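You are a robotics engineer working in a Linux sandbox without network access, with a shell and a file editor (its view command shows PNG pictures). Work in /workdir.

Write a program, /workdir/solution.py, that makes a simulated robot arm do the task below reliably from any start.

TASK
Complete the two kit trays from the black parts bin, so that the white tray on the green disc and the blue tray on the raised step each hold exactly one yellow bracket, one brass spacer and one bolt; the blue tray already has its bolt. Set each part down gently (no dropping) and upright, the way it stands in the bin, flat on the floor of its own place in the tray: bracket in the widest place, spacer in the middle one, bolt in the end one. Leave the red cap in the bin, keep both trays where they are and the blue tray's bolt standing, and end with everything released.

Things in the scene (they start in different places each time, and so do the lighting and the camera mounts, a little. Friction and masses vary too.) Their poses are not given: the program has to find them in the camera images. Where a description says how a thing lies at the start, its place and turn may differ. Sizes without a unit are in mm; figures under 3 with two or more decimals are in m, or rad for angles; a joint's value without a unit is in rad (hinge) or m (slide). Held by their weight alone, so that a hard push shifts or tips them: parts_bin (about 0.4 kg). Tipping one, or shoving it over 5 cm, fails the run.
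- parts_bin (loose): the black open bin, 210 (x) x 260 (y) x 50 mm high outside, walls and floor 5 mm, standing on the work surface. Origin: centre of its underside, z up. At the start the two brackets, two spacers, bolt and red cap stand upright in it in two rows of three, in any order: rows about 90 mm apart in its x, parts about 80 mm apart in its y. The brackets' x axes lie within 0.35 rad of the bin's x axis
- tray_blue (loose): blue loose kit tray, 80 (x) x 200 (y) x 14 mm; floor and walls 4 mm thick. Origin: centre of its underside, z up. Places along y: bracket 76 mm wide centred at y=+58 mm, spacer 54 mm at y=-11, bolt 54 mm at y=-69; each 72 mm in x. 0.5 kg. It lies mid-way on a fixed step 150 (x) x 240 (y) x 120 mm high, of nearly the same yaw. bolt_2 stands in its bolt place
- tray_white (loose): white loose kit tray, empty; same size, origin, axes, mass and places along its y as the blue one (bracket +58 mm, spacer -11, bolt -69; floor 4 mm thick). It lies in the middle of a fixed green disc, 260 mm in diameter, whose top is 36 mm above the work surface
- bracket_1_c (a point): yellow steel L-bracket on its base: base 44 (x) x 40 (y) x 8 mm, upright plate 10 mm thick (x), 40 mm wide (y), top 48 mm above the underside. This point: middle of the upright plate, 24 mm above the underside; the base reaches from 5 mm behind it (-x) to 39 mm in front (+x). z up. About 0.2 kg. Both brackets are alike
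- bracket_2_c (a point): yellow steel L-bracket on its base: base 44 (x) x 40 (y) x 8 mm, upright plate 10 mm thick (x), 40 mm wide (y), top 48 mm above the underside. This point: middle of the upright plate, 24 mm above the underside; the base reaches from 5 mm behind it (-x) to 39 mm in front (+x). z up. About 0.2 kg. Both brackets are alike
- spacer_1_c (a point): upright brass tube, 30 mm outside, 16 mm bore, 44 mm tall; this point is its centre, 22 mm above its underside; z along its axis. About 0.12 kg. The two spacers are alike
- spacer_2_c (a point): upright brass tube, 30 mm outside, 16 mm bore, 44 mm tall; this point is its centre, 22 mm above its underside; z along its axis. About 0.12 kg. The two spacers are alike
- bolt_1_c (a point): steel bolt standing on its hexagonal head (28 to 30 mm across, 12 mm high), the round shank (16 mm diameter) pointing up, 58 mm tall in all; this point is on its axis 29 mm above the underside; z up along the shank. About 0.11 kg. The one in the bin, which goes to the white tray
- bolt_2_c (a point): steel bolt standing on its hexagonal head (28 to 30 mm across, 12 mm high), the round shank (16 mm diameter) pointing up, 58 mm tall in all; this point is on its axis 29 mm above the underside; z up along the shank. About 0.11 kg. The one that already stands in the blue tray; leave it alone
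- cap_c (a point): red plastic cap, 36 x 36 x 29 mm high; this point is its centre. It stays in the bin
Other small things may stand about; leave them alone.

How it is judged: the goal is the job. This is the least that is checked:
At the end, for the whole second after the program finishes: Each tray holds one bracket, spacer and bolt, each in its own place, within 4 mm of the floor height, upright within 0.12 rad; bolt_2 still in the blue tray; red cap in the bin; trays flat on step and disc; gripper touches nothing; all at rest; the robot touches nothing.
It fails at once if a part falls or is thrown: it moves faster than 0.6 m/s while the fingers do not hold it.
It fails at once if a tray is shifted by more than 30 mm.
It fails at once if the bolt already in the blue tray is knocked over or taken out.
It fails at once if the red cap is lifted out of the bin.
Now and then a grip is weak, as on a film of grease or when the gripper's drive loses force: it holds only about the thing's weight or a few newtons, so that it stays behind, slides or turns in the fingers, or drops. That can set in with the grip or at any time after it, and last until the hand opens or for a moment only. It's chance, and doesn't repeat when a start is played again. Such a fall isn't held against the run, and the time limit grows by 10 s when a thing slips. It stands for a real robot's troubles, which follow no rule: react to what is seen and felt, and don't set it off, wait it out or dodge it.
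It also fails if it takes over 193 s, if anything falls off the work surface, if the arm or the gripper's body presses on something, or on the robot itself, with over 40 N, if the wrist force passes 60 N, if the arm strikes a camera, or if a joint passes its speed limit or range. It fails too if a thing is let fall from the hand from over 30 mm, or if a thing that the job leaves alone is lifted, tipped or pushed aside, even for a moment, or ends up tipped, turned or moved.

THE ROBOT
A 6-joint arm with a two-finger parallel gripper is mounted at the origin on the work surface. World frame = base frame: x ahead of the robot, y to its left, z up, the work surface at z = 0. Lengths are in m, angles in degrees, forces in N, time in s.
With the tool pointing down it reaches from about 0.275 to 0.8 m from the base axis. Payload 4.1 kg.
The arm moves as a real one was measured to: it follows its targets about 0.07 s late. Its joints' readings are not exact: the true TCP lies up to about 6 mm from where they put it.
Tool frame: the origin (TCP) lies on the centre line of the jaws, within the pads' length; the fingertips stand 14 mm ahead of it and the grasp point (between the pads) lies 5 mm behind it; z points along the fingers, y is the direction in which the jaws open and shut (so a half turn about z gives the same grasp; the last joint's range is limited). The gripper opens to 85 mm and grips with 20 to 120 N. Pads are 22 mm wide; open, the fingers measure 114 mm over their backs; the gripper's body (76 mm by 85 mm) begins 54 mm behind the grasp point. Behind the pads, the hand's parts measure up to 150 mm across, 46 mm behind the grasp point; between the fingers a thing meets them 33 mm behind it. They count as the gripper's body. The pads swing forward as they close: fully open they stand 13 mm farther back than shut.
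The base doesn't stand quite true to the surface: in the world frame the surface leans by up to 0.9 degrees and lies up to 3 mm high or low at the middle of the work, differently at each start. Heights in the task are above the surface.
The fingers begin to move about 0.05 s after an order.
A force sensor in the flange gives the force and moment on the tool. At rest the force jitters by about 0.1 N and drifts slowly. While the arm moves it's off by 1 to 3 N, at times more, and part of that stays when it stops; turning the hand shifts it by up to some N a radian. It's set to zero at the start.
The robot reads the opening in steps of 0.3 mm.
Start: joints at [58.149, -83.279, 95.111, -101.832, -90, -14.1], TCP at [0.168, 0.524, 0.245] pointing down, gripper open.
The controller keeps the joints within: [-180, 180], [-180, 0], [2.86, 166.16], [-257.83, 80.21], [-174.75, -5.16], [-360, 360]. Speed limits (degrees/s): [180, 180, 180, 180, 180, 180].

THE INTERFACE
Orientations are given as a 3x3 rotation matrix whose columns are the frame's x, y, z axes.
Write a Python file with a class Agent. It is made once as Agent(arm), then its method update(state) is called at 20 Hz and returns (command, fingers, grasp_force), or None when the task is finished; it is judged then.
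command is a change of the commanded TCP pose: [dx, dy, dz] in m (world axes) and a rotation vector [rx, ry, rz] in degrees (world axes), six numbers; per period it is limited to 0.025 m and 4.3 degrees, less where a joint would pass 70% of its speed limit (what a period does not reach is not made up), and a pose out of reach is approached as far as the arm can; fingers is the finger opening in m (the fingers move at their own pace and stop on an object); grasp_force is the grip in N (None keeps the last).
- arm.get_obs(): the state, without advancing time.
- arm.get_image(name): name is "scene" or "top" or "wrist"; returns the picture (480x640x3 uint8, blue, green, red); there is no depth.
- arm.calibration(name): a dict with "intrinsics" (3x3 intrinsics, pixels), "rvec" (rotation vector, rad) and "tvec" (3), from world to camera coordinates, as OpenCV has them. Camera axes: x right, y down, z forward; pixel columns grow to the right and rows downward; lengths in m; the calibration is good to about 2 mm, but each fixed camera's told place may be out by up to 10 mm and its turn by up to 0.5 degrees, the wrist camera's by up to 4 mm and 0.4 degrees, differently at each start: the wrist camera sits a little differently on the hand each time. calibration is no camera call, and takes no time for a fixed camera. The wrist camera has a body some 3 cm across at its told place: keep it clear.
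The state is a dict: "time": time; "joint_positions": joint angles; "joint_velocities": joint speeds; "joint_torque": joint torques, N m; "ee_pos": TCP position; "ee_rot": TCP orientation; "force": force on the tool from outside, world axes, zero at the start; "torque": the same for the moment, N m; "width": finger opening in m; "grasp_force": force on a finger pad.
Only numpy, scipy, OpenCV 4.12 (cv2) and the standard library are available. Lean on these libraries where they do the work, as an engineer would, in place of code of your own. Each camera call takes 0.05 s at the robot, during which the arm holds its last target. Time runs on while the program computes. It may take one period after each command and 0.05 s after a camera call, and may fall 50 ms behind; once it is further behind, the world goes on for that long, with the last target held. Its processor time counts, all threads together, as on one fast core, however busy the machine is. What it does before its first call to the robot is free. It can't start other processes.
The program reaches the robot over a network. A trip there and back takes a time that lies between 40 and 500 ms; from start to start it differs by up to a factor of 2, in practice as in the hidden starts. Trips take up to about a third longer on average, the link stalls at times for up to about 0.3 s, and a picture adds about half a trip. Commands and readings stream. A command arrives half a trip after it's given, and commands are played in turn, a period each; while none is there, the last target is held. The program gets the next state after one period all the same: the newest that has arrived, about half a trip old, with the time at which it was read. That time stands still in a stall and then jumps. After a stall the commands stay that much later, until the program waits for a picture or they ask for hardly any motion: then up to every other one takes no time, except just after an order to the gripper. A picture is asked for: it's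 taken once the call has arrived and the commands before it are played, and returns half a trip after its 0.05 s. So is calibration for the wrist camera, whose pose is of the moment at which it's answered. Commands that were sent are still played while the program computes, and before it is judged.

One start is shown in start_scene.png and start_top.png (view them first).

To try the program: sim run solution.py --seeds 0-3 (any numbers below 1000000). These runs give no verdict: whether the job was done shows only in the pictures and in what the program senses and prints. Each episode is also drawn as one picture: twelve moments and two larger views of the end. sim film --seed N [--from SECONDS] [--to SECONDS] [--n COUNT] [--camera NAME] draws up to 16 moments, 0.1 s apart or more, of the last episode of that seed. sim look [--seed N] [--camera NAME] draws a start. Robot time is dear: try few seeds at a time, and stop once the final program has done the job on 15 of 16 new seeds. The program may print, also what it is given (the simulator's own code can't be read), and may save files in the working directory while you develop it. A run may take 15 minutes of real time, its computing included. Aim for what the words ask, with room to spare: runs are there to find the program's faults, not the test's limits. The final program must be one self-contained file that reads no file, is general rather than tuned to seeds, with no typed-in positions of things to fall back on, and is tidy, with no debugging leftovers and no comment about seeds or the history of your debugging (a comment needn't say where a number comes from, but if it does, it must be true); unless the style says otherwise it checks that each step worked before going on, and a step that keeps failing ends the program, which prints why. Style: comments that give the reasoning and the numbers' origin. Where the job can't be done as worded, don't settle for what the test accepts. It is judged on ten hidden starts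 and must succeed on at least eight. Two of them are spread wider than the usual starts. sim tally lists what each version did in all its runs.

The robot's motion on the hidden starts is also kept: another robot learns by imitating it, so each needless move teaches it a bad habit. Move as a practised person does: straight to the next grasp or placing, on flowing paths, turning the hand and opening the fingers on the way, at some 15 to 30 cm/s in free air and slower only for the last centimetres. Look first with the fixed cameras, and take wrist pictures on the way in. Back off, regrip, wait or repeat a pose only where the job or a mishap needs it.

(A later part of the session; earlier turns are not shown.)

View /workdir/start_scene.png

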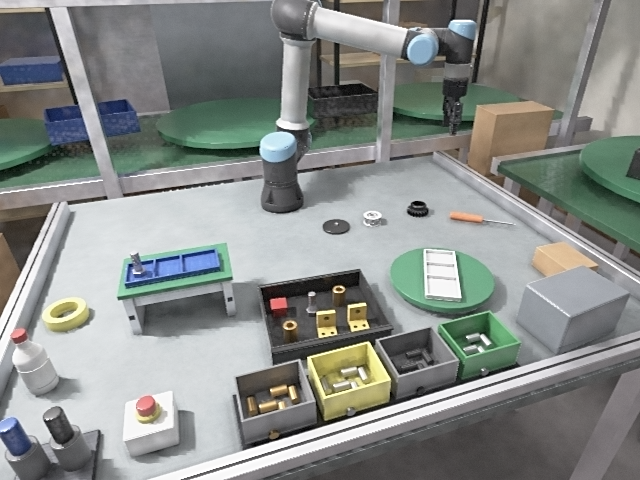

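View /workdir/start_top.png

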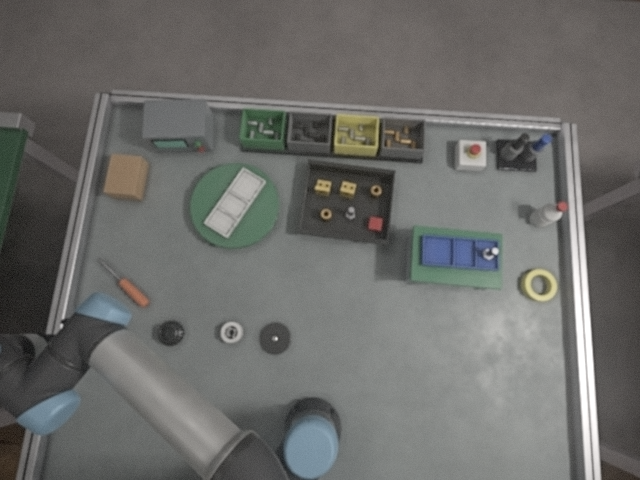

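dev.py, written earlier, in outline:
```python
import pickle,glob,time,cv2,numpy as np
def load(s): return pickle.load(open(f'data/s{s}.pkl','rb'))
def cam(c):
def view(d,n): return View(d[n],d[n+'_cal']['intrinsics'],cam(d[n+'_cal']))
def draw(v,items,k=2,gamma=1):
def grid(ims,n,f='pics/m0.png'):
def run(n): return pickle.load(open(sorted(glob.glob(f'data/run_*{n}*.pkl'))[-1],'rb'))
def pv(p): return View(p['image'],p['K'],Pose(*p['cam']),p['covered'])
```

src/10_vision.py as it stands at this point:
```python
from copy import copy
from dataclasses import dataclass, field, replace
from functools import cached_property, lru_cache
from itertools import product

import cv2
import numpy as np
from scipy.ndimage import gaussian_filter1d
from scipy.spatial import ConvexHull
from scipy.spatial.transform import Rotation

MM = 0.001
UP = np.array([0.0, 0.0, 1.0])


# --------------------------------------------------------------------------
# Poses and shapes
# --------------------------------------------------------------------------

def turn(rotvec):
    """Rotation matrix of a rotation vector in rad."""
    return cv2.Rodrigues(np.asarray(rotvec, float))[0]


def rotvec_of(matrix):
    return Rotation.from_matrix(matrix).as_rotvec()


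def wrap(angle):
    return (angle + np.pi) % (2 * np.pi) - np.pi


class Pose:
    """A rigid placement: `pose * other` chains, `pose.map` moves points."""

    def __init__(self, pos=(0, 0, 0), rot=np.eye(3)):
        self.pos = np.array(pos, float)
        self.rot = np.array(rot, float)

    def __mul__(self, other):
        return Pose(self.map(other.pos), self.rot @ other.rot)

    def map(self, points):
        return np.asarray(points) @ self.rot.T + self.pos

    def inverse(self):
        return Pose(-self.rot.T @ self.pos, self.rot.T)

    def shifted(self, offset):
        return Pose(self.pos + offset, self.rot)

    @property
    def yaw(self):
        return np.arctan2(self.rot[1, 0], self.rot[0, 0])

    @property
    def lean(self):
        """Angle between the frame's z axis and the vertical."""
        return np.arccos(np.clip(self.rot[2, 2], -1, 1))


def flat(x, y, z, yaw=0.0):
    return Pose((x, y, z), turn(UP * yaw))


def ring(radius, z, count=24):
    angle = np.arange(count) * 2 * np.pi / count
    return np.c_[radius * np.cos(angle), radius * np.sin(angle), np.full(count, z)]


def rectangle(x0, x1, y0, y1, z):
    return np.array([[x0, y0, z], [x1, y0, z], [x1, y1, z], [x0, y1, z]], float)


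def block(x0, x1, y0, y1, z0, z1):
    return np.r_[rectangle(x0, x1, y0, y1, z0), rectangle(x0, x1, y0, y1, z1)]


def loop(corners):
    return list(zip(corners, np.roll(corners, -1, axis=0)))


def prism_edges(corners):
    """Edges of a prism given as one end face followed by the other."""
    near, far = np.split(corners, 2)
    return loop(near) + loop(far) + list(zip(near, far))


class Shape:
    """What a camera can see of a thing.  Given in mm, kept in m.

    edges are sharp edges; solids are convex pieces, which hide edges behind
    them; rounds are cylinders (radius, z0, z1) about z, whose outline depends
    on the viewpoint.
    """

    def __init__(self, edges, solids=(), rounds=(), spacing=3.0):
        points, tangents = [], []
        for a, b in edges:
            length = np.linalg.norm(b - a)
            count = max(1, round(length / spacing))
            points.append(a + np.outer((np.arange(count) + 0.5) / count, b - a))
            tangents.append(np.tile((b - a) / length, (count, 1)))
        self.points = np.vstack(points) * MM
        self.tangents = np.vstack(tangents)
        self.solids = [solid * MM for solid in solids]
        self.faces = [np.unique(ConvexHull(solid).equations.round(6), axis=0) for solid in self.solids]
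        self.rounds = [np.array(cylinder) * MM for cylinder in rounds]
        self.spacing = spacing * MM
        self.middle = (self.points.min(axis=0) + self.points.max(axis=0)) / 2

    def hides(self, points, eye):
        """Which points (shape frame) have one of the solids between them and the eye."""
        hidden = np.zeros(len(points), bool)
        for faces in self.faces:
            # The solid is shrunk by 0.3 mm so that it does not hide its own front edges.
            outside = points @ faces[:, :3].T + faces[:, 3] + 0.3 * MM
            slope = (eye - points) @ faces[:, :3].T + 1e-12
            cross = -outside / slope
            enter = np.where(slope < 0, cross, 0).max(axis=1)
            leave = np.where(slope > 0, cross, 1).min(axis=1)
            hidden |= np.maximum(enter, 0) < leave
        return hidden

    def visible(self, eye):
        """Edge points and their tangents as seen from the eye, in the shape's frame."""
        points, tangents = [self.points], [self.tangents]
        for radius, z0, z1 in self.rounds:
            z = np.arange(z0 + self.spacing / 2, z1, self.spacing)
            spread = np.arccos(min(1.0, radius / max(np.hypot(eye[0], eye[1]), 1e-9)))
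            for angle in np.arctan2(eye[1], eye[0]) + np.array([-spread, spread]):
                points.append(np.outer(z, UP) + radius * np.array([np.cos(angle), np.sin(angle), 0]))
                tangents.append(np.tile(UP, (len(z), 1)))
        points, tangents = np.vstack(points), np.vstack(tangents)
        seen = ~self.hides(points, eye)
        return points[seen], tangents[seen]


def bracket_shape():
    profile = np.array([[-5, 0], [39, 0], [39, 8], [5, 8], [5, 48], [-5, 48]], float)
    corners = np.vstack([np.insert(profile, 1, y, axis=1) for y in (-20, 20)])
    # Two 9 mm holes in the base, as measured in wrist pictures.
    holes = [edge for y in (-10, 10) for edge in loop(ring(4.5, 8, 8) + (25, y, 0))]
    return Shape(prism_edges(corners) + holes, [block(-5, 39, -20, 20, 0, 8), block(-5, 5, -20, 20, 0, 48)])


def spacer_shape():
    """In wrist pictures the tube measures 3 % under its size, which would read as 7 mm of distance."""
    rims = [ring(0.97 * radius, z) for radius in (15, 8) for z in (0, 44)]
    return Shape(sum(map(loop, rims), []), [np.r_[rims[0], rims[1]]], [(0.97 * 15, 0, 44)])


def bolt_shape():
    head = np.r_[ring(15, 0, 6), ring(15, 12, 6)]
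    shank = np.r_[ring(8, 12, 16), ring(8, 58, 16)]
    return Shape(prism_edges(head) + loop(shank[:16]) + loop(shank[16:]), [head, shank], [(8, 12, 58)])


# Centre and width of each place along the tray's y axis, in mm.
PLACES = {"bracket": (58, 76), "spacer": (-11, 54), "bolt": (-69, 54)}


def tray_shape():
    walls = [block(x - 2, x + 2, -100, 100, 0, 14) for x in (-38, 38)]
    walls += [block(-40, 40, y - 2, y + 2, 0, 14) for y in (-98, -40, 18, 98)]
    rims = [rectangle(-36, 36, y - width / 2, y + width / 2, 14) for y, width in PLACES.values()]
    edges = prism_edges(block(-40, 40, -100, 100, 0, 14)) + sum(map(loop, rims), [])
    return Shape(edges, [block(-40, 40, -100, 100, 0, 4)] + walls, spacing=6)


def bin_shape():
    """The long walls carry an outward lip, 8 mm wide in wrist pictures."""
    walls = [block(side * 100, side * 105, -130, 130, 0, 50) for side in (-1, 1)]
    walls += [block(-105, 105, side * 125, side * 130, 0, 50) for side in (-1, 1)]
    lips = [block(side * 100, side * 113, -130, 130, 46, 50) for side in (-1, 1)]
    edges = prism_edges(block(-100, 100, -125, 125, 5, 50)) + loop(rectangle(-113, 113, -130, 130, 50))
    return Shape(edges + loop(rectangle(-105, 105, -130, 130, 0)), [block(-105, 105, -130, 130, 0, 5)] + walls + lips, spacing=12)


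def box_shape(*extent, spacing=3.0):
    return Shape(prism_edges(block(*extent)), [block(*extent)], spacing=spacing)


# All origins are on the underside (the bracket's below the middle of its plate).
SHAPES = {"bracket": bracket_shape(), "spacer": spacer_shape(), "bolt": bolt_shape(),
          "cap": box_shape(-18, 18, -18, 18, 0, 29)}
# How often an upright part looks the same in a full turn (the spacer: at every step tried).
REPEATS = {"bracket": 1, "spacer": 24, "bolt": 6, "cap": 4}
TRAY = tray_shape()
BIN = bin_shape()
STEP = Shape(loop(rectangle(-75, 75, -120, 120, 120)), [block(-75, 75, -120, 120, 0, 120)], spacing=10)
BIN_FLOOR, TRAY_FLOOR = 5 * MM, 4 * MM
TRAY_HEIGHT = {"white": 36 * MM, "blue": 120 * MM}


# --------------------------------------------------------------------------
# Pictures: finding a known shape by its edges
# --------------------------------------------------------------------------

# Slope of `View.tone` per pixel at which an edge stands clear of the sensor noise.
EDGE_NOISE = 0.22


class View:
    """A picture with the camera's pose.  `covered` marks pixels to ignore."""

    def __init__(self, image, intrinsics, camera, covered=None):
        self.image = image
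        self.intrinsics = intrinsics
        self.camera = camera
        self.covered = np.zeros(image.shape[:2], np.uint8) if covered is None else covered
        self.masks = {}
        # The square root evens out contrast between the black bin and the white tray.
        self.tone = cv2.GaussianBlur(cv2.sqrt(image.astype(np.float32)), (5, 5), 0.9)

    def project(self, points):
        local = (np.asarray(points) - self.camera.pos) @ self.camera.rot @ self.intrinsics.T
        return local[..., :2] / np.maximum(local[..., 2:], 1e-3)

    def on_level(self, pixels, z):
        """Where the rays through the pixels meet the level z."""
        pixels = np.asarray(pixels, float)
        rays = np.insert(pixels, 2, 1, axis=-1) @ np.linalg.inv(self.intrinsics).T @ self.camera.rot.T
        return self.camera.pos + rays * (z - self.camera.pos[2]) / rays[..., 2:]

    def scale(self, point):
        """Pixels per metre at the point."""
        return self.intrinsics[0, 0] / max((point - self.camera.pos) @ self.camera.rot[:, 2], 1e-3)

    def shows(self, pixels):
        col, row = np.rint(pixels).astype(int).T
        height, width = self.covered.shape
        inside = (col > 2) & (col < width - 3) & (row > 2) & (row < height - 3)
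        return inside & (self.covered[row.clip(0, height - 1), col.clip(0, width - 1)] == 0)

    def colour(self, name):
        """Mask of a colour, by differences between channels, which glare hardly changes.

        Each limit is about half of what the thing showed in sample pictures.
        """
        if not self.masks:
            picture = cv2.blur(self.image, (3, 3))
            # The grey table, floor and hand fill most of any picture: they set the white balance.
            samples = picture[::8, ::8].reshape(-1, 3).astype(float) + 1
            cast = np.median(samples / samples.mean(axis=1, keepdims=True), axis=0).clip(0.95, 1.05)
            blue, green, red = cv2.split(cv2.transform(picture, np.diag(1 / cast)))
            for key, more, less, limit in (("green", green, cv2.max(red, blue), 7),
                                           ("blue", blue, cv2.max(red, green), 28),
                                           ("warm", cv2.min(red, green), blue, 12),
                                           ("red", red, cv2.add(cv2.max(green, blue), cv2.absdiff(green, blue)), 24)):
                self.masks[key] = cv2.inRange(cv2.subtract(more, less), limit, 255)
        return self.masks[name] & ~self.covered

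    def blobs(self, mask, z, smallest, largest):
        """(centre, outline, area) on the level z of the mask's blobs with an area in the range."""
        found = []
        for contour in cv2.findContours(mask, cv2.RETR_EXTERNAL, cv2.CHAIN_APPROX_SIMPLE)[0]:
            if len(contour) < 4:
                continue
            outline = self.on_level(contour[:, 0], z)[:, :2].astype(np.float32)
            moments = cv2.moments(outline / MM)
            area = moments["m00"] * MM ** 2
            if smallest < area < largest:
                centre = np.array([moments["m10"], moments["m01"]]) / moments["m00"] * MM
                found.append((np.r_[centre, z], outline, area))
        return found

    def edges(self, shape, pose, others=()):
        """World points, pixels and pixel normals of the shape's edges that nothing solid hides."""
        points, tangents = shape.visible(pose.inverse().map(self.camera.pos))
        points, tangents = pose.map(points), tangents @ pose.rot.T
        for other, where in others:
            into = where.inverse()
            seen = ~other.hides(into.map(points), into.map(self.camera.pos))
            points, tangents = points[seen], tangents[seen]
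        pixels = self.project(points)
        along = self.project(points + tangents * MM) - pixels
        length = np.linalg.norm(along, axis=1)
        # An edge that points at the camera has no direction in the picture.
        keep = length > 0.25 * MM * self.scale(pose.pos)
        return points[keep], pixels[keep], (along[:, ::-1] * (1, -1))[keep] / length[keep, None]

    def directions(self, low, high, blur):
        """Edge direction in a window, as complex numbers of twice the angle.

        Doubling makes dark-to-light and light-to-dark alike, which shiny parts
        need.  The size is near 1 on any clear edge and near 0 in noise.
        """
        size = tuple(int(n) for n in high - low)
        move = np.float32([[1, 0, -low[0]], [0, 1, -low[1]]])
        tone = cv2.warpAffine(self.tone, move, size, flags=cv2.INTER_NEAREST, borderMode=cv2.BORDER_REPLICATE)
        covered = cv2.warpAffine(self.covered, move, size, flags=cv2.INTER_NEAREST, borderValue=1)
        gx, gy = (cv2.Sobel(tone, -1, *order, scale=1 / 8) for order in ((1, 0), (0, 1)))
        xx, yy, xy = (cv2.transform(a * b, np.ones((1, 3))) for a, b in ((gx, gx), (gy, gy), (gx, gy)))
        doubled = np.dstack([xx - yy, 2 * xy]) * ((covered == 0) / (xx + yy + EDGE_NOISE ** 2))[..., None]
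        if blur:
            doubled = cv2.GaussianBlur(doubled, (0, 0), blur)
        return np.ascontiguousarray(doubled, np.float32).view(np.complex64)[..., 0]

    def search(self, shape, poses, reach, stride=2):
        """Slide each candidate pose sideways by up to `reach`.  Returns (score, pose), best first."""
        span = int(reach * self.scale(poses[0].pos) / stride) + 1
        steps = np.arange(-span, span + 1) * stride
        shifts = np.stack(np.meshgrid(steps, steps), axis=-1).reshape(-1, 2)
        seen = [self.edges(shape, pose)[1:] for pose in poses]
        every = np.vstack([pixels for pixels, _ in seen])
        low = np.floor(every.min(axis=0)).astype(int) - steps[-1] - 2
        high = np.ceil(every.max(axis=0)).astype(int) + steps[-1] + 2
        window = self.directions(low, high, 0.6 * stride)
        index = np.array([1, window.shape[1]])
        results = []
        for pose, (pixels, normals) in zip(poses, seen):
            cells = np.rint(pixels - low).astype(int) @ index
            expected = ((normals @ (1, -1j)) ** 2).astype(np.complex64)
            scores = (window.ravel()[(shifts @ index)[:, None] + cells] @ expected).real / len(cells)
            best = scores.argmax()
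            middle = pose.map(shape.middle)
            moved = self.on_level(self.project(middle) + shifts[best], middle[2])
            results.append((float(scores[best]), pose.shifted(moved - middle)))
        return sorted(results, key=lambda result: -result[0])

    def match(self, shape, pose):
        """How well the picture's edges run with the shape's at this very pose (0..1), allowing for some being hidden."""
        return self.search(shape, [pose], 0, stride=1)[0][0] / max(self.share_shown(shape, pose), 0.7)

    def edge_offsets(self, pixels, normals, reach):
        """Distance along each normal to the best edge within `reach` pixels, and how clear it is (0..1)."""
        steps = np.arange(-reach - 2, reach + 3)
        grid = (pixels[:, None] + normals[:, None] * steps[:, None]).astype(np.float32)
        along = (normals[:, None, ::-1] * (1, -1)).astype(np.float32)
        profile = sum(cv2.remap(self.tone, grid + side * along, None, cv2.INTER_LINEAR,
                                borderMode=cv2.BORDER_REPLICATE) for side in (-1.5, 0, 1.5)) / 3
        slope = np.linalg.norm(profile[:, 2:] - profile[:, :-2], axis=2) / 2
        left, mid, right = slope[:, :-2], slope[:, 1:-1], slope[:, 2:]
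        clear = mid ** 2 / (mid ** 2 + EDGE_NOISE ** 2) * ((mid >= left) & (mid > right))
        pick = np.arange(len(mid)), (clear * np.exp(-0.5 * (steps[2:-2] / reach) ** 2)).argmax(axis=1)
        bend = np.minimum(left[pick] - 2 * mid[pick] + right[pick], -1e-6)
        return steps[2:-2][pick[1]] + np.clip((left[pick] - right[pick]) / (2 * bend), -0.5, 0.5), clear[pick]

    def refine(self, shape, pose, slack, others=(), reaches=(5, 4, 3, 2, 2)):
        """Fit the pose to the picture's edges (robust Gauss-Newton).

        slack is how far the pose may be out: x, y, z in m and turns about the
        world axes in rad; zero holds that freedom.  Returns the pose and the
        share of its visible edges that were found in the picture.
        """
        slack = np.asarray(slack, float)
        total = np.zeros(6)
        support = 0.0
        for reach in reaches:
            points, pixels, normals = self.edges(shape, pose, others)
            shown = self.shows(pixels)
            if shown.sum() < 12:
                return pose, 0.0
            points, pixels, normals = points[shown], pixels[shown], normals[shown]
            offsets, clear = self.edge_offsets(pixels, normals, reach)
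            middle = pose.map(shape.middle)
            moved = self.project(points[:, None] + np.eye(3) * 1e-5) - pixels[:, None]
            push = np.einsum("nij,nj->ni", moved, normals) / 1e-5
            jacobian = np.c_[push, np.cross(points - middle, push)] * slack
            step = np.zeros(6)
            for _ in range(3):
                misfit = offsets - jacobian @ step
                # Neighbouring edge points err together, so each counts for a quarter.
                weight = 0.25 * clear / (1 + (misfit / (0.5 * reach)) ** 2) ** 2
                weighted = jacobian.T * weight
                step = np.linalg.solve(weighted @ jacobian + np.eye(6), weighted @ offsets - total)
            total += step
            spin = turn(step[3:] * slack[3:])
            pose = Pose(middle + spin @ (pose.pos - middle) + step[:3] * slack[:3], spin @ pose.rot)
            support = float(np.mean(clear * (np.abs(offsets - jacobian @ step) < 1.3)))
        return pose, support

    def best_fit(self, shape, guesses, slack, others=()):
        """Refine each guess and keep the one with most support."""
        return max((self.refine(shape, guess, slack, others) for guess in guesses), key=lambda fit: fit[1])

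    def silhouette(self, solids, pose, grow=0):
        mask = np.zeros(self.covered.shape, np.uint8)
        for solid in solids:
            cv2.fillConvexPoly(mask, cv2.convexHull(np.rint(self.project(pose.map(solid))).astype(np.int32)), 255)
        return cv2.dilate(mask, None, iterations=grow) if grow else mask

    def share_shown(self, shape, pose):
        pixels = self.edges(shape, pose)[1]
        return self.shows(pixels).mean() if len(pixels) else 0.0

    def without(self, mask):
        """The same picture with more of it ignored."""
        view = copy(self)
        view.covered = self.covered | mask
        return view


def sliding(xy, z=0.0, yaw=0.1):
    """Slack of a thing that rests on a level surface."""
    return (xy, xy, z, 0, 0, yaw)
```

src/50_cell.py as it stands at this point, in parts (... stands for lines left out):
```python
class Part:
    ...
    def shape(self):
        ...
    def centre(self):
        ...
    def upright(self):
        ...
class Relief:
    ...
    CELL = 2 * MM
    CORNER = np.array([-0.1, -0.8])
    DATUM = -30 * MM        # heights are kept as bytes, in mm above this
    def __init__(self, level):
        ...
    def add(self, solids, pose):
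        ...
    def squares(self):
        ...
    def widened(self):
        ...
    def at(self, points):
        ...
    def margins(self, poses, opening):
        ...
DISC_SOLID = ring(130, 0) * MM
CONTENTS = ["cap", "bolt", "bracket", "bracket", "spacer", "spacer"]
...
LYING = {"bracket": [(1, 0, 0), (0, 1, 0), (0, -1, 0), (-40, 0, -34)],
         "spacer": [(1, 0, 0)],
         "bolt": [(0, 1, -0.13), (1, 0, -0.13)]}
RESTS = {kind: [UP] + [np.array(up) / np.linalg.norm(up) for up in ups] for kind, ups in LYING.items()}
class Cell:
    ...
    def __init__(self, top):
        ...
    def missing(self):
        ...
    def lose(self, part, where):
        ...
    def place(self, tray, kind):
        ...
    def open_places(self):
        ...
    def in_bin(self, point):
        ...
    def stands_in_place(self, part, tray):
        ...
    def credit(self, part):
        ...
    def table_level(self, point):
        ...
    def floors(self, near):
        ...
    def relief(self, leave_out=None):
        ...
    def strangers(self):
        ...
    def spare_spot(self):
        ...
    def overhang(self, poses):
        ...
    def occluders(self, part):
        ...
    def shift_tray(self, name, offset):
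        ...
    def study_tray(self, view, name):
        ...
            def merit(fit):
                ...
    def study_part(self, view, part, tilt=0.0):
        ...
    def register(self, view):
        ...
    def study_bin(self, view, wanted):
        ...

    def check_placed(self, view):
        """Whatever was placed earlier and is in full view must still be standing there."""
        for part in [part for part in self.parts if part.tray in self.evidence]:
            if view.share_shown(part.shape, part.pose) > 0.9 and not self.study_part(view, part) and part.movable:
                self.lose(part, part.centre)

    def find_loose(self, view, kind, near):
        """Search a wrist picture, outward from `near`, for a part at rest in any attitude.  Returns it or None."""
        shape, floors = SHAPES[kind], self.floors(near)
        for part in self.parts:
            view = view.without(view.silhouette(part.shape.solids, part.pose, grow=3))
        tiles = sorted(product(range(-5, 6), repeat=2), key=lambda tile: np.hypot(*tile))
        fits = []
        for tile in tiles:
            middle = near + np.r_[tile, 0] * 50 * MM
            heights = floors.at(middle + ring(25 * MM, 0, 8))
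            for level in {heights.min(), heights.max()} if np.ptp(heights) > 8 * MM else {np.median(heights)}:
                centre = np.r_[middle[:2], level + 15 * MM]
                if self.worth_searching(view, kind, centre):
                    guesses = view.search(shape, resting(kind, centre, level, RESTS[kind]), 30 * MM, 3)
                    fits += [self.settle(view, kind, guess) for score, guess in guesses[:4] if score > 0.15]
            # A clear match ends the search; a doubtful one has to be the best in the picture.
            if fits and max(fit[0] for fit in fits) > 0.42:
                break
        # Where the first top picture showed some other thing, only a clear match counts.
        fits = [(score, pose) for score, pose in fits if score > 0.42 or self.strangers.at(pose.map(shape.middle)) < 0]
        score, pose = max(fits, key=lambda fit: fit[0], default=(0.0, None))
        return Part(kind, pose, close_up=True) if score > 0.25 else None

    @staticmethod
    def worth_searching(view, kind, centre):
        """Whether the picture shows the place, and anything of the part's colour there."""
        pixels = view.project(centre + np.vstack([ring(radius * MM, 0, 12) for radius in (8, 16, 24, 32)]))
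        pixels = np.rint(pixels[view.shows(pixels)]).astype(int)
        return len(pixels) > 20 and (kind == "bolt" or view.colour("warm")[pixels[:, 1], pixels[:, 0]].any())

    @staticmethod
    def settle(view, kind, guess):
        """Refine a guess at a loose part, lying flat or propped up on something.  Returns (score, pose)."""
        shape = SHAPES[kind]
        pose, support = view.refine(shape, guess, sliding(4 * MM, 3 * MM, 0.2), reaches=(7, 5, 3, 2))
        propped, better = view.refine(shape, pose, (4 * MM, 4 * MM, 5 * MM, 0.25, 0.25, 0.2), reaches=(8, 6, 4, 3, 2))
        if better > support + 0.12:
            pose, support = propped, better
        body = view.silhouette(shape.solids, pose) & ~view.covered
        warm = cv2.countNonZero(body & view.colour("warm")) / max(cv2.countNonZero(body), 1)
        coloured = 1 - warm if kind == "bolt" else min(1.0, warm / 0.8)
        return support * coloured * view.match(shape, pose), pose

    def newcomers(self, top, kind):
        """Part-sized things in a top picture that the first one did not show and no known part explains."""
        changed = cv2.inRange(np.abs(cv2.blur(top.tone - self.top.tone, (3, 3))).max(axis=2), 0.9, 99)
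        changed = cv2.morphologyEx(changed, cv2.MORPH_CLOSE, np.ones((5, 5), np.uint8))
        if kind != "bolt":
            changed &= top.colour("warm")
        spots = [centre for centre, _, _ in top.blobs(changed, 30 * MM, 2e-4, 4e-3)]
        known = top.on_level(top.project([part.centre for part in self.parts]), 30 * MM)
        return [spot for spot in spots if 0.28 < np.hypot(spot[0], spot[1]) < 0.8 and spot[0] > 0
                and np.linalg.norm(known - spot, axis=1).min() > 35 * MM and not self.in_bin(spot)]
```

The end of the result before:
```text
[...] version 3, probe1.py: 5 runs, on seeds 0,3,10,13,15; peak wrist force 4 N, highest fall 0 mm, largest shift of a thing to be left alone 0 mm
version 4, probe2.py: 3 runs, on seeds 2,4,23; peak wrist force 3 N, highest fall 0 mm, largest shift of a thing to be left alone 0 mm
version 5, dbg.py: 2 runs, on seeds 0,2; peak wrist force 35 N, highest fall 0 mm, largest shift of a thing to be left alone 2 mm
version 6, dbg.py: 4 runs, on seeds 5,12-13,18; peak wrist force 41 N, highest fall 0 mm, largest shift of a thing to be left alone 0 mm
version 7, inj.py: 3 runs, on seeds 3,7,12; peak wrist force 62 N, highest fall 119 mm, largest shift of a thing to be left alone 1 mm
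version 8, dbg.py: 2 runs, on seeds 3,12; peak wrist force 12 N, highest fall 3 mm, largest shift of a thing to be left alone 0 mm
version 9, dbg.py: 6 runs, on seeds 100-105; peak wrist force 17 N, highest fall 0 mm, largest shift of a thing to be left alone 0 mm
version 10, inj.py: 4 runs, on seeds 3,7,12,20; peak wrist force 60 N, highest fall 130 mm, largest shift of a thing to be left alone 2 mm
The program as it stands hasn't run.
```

```bash
cd /workdir && cat > t19.py <<'E'
from dev import *
cases=[(9815,8),(9815,12),(9814,5),(9814,7),(9811,2),(9811,7)]
ims=[]
for r,i in cases:
    p=run(r)['pics'][i];v=pv(p);im=v.image.copy()
    cs=cv2.findContours(v.covered.astype(np.uint8),cv2.RETR_LIST,cv2.CHAIN_APPROX_SIMPLE)[0];cv2.drawContours(im,cs,-1,(0,255,255),1)
    cv2.putText(im,f"{r} {i} {p['who']}",(5,20),0,.7,(0,0,255),2);ims.append(im)
grid(ims,3)
for r in (9815,9814,9811,9816):
    print(r,[(i,p['name'],p['who'],round(p['state']['time'],1)) for i,p in enumerate(run(r)['pics'])])
E
python3 t19.py; ls data | grep -v '^s[0-9]' | tr '\n' ' '
```

View /workdir/pics/m0.png

```text
9815 [(0, 'top', 'work', 0.0), (1, 'wrist', 'approach', 3.5), (2, 'wrist', 'locate', 7.7), (3, 'top', 'locate', 7.7), (4, 'wrist', 'locate', 9.7), (5, 'wrist', 'deliver', 12.8), (6, 'wrist', 'let_go', 15.9), (7, 'wrist', 'approach', 17.7), (8, 'wrist', 'locate', 20.5), (9, 'wrist', 'approach', 23.5), (10, 'wrist', 'deliver', 27.1), (11, 'wrist', 'let_go', 29.6), (12, 'wrist', 'approach', 31.9)]
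9814 [(0, 'top', 'work', 0.0), (1, 'wrist', 'approach', 4.5), (2, 'wrist', 'locate', 8.2), (3, 'wrist', 'approach', 9.5), (4, 'wrist', 'approach', 10.7), (5, 'wrist', 'locate', 13.8), (6, 'wrist', 'approach', 17.8), (7, 'wrist', 'locate', 18.1), (8, 'wrist', 'approach', 20.6), (9, 'wrist', 'locate', 20.9), (10, 'wrist', 'approach', 23.4), (11, 'wrist', 'locate', 23.8), (12, 'top', 'locate', 23.8), (13, 'wrist', 'locate', 28.2), (14, 'wrist', 'approach', 30.0), (15, 'wrist', 'deliver', 32.9), (16, 'wrist', 'let_go', 36.1), (17, 'wrist', 'approach', 39.3), (18, 'wrist', 'deliver', 42.4), (19, 'wrist', 'let_go', 44.4), (20, 'wrist', 'approach', 46.5), (21, 'wrist', 'deliver', 51.4), (22, 'wrist', 'let_go', 54.1), (23, 'end', 'main', 54.1)]
9811 [(0, 'top', 'work', 0.0), (1, 'wrist', 'approach', 2.7), (2, 'wrist', 'locate', 7.5), (3, 'wrist', 'approach', 10.6), (4, 'wrist', 'locate', 10.9), (5, 'wrist', 'approach', 14.0), (6, 'wrist', 'locate', 14.3), (7, 'wrist', 'approach', 17.8), (8, 'wrist', 'locate', 23.0), (9, 'wrist', 'approach', 23.5), (10, 'wrist', 'deliver', 29.0), (11, 'wrist', 'let_go', 31.4), (12, 'wrist', 'approach', 32.5), (13, 'wrist', 'deliver', 43.1), (14, 'wrist', 'deliver', 44.3), (15, 'wrist', 'deliver', 45.5), (16, 'wrist', 'let_go', 48.3), (17, 'wrist', 'approach', 51.9), (18, 'wrist', 'locate', 54.6), (19, 'wrist', 'deliver', 60.9), (20, 'wrist', 'let_go', 65.5), (21, 'wrist', 'approach', 66.7), (22, 'wrist', 'deliver', 74.8)]
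9816 [(0, 'top', 'work', 0.0), (1, 'wrist', 'approach', 2.8), (2, 'wrist', 'locate', 6.3), (3, 'wrist', 'approach', 10.5), (4, 'wrist', 'deliver', 20.7), (5, 'wrist', 'let_go', 23.7), (6, 'wrist', 'approach', 26.4), (7, 'wrist', 'locate', 30.4), (8, 'wrist', 'approach', 31.6), (9, 'wrist', 'deliver', 38.6), (10, 'wrist', 'let_go', 41.3), (11, 'end', 'main', 41.3)]
log_29818.pkl log_29819.pkl log_32424.pkl log_32425.pkl log_32428.pkl log_32429.pkl log_3401.pkl log_3674.pkl log_9811.pkl log_9814.pkl log_9815.pkl log_9816.pkl look_scene_0.png look_scene_1.png look_scene_10.png look_scene_11.png look_scene_12.png look_scene_13.png look_scene_14.png look_scene_15.png look_scene_16.png look_scene_17.png look_scene_18.png look_scene_19.png look_scene_2.png look_scene_20.png look_scene_21.png look_scene_22.png look_scene_23.png look_scene_3.png look_scene_4.png look_scene_5.png look_scene_6.png look_scene_7.png look_scene_8.png look_scene_9.png look_top_0.png look_top_1.png look_top_10.png look_top_11.png look_top_12.png look_top_13.png look_top_14.png look_top_15.png look_top_16.png look_top_17.png look_top_18.png look_top_19.png look_top_2.png look_top_20.png look_top_21.png look_top_22.png look_top_23.png look_top_3.png look_top_4.png look_top_5.png look_top_6.png look_top_7.png look_top_8.png look_top_9.png p1_4043.pkl p1_4405.pkl p1_4916.pkl p1_4942.pkl p1_5906.pkl p2_3991.pkl p2_4212.pkl p2_6020.pkl run_41_17214.pkl run_44_13664.pkl run_45_17217.pkl run_50_23392.pkl run_58_17215.pkl run_59_17219.pkl run_63_13663.pkl
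```

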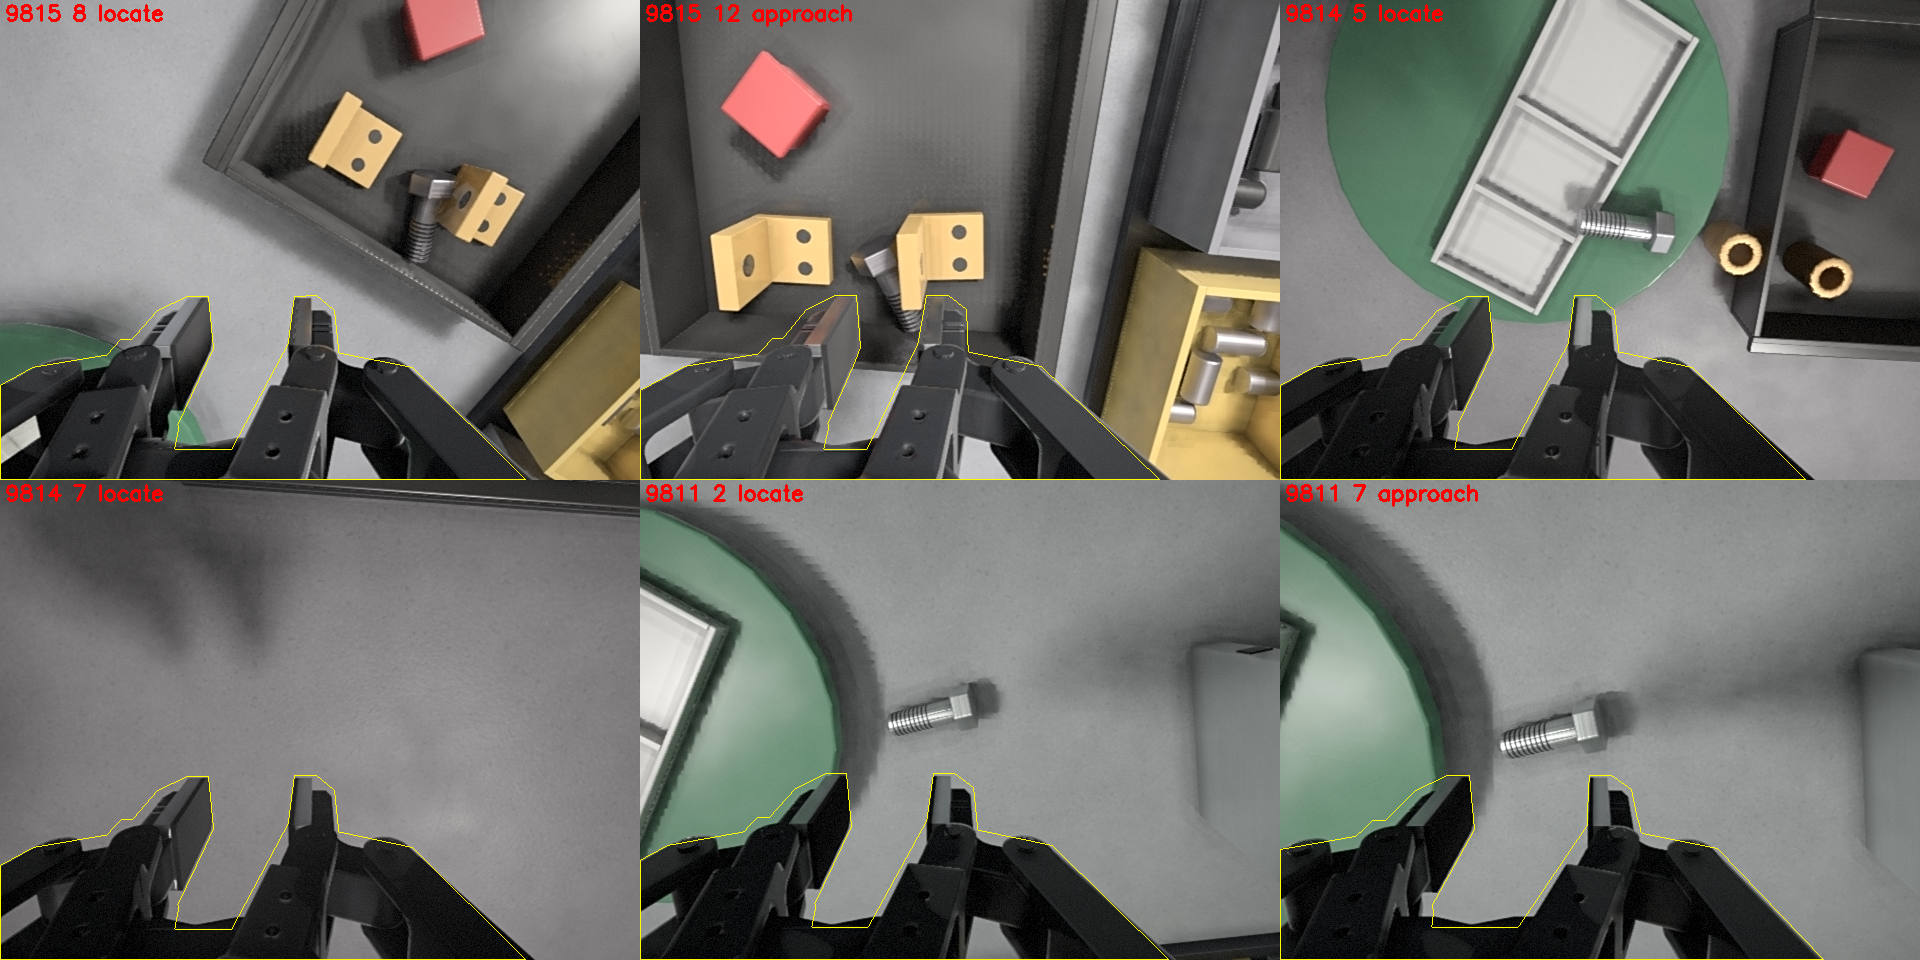

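```bash
cd /workdir && cat > t20.py <<'E'
from dev import *
def cell_at(d,i):
    P=d['pics'];c=Cell(View(P[0]['image'],P[0]['K'],Pose(*P[0]['cam'])));p=P[i]
    c.trays={k:Pose(*x) for k,x in p['trays'].items()};c.bin=Pose(*p['bin'])
    c.parts=[Part(k,Pose(a,b),t,True) for k,a,b,t in p['parts']];c.evidence={'bin':.5};return c
if __name__=='__main__':
  import sys
  cases=[(9815,8,'bolt'),(9815,12,'bolt'),(9814,5,'bolt'),(9814,7,'bolt'),(9814,9,'bolt'),(9811,2,'bolt'),(9811,4,'bolt'),(9811,7,'bolt'),(9811,8,'bolt'),(9816,2,None),(9816,7,None),(9815,2,None),(9815,4,None),(9814,2,None),(9811,18,None)]
  ims=[]
  for r,i,kind in cases:
    d=run(r);c=cell_at(d,i);p=d['pics'][i];v=pv(p)
    if kind: c.parts=[q for q in c.parts if q.kind!='bolt' or q.tray]
    kind=kind or c.missing()[0]
    t=time.process_time();f=c.find_loose(v,kind,np.array(p['state']['ee_pos']));t=time.process_time()-t
    print(r,i,kind,f'{t:.2f}s',f and (f.centre,round(np.degrees(f.pose.lean)),Cell.settle(v,kind,f.pose)[0]))
    im=draw(v,[(f.shape,f.pose)] if f else [],1);cv2.putText(im,f"{r} {i} {kind}",(5,25),0,.9,(0,0,255),2);ims.append(cv2.resize(im[:400],None,fx=.6,fy=.6,interpolation=cv2.INTER_AREA))
  grid(ims,5)
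E
python3 - <<'E'
import re
s=open('/workdir/src/10_vision.py').read()
s=s.replace('''TRAY = tray_shape()
''','''# The bolt's thread, which covers the last 26 mm of its shank in wrist pictures.
THREAD = Shape([edge for z in range(34, 57, 3) for edge in loop(ring(8, z, 12))], [np.r_[ring(8, 12, 12), ring(8, 58, 12)]])
TRAY = tray_shape()
''')
open('/workdir/src/10_vision.py','w').write(s)
s=open('/workdir/src/50_cell.py').read()
a=s.index('    def find_loose');b=s.index('    def newcomers')
s=s[:a]+'''    def find_loose(self, view, kind, near):
        """Search a wrist picture, outward from `near`, for a part at rest in any attitude.  Returns it or None."""
        shape, floors = SHAPES[kind], self.floors(near)
        # The outlines of the hand and of the known parts would pass for the lost part's.
        view = view.without(cv2.dilate(view.covered, None, iterations=6))
        for part in self.parts:
            view = view.without(view.silhouette(part.shape.solids, part.pose, grow=3))
        signs = view.stripes(view.scale(np.r_[near[:2], floors.at(near)])) if kind == "bolt" else view.colour("warm")
        tiles = sorted(product(range(-5, 6), repeat=2), key=lambda tile: np.hypot(*tile))
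        fits = []
        for tile in tiles:
            middle = near + np.r_[tile, 0] * 50 * MM
            heights = floors.at(middle + ring(25 * MM, 0, 8))
            for level in {heights.min(), heights.max()} if np.ptp(heights) > 8 * MM else {np.median(heights)}:
                centre = np.r_[middle[:2], level + 15 * MM]
                pixels = view.project(centre + np.vstack([ring(radius * MM, 0) for radius in range(5, 46, 8)]))
                col, row = np.rint(pixels[view.shows(pixels)]).astype(int).T
                if signs[row, col].any():
                    guesses = view.search(shape, resting(kind, centre, level, RESTS[kind]), 30 * MM, 3)
                    guesses = [guess for score, guess in guesses[:12] if score > 0.12]
                    guesses.sort(key=lambda guess: -self.likeness(view, kind, guess))
                    fits += [self.settle(view, kind, guess) for guess in guesses[:3]]
            # A clear match ends the search; a doubtful one has to be the best in the picture.
            if fits and max(fit[0] for fit in fits) > 0.42:
                break
        # Where the first top picture showed some other thing, only a clear match counts.
        fits = [(score, pose) for score, pose in fits if score > 0.42 or self.strangers.at(pose.map(shape.middle)) < 0]
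        score, pose = max(fits, key=lambda fit: fit[0], default=(0.0, None))
        return Part(kind, pose, close_up=True) if score > 0.2 else None

    @staticmethod
    def likeness(view, kind, pose):
        """How well the picture matches the part at this pose: in its edges, and in colour or thread."""
        shape = SHAPES[kind]
        body = view.silhouette(shape.solids, pose) & ~view.covered
        warm = cv2.countNonZero(body & view.colour("warm")) / max(cv2.countNonZero(body), 1)
        if kind != "bolt":
            surface = warm / 0.8
        elif pose.lean > 0.5 and view.share_shown(THREAD, pose):
            surface = max(0.0, view.match(THREAD, pose)) / 0.5
        else:
            surface = 0.7 * (1 - warm)
        return min(1.0, surface) * view.match(shape, pose)

    @classmethod
    def settle(cls, view, kind, guess):
        """Refine a guess at a loose part, lying flat or propped up on something.  Returns (score, pose)."""
        shape = SHAPES[kind]
        pose, support = view.refine(shape, guess, sliding(4 * MM, 3 * MM, 0.2), reaches=(7, 5, 3, 2))
        propped, better = view.refine(shape, pose, (4 * MM, 4 * MM, 5 * MM, 0.25, 0.25, 0.2), reaches=(8, 6, 4, 3, 2))
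        if better > support + 0.12:
            pose, support = propped, better
        return support * cls.likeness(view, kind, pose), pose

'''+s[b:]
open('/workdir/src/50_cell.py','w').write(s)
s=open('/workdir/src/10_vision.py').read()
s=s.replace('''    def search(self, shape, poses''','''    def stripes(self, scale):
        """Mask of where close parallel edges fill a patch as wide as the bolt's shank, at `scale` pixels per metre."""
        field = self.directions(np.zeros(2, int), np.array(self.covered.shape[::-1]), 4 * MM * scale)
        return np.abs(field) > 0.45

    def search(self, shape, poses''')
open('/workdir/src/10_vision.py','w').write(s)
E
python3 t20.py
```

View /workdir/pics/m0.png

```text
9815 8 bolt 8.54s (array([ 0.6392, -0.0387,  0.0087]), 97, np.float64(0.19360658794125166))
9815 12 bolt 7.99s None
9814 5 bolt 10.30s None
9814 7 bolt 2.43s None
9814 9 bolt 1.25s None
9811 2 bolt 7.38s None
9811 4 bolt 10.94s None
9811 7 bolt 3.50s None
9811 8 bolt 2.04s (array([ 0.5458, -0.2311,  0.0101]), 97, np.float64(0.3292166992345125))
9816 2 bolt 13.80s (array([ 0.5199, -0.0021,  0.1312]), 97, np.float64(0.2770613496596255))
9816 7 spacer 1.72s (array([ 0.6349, -0.2299,  0.0423]), 90, np.float64(0.4038268773794158))
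9815 2 spacer 1.92s (array([0.7054, 0.2654, 0.009 ]), 113, 0.26950485392941714)
9815 4 spacer 0.24s (array([0.7242, 0.2754, 0.0171]), 0, np.float64(0.6611347475840574))
9814 2 spacer 0.64s (array([ 0.446 , -0.2095,  0.0177]), 0, np.float64(0.5241651692242186))
9811 18 spacer 0.37s (array([0.4557, 0.154 , 0.0062]), 90, np.float64(0.4237306324407868))
```

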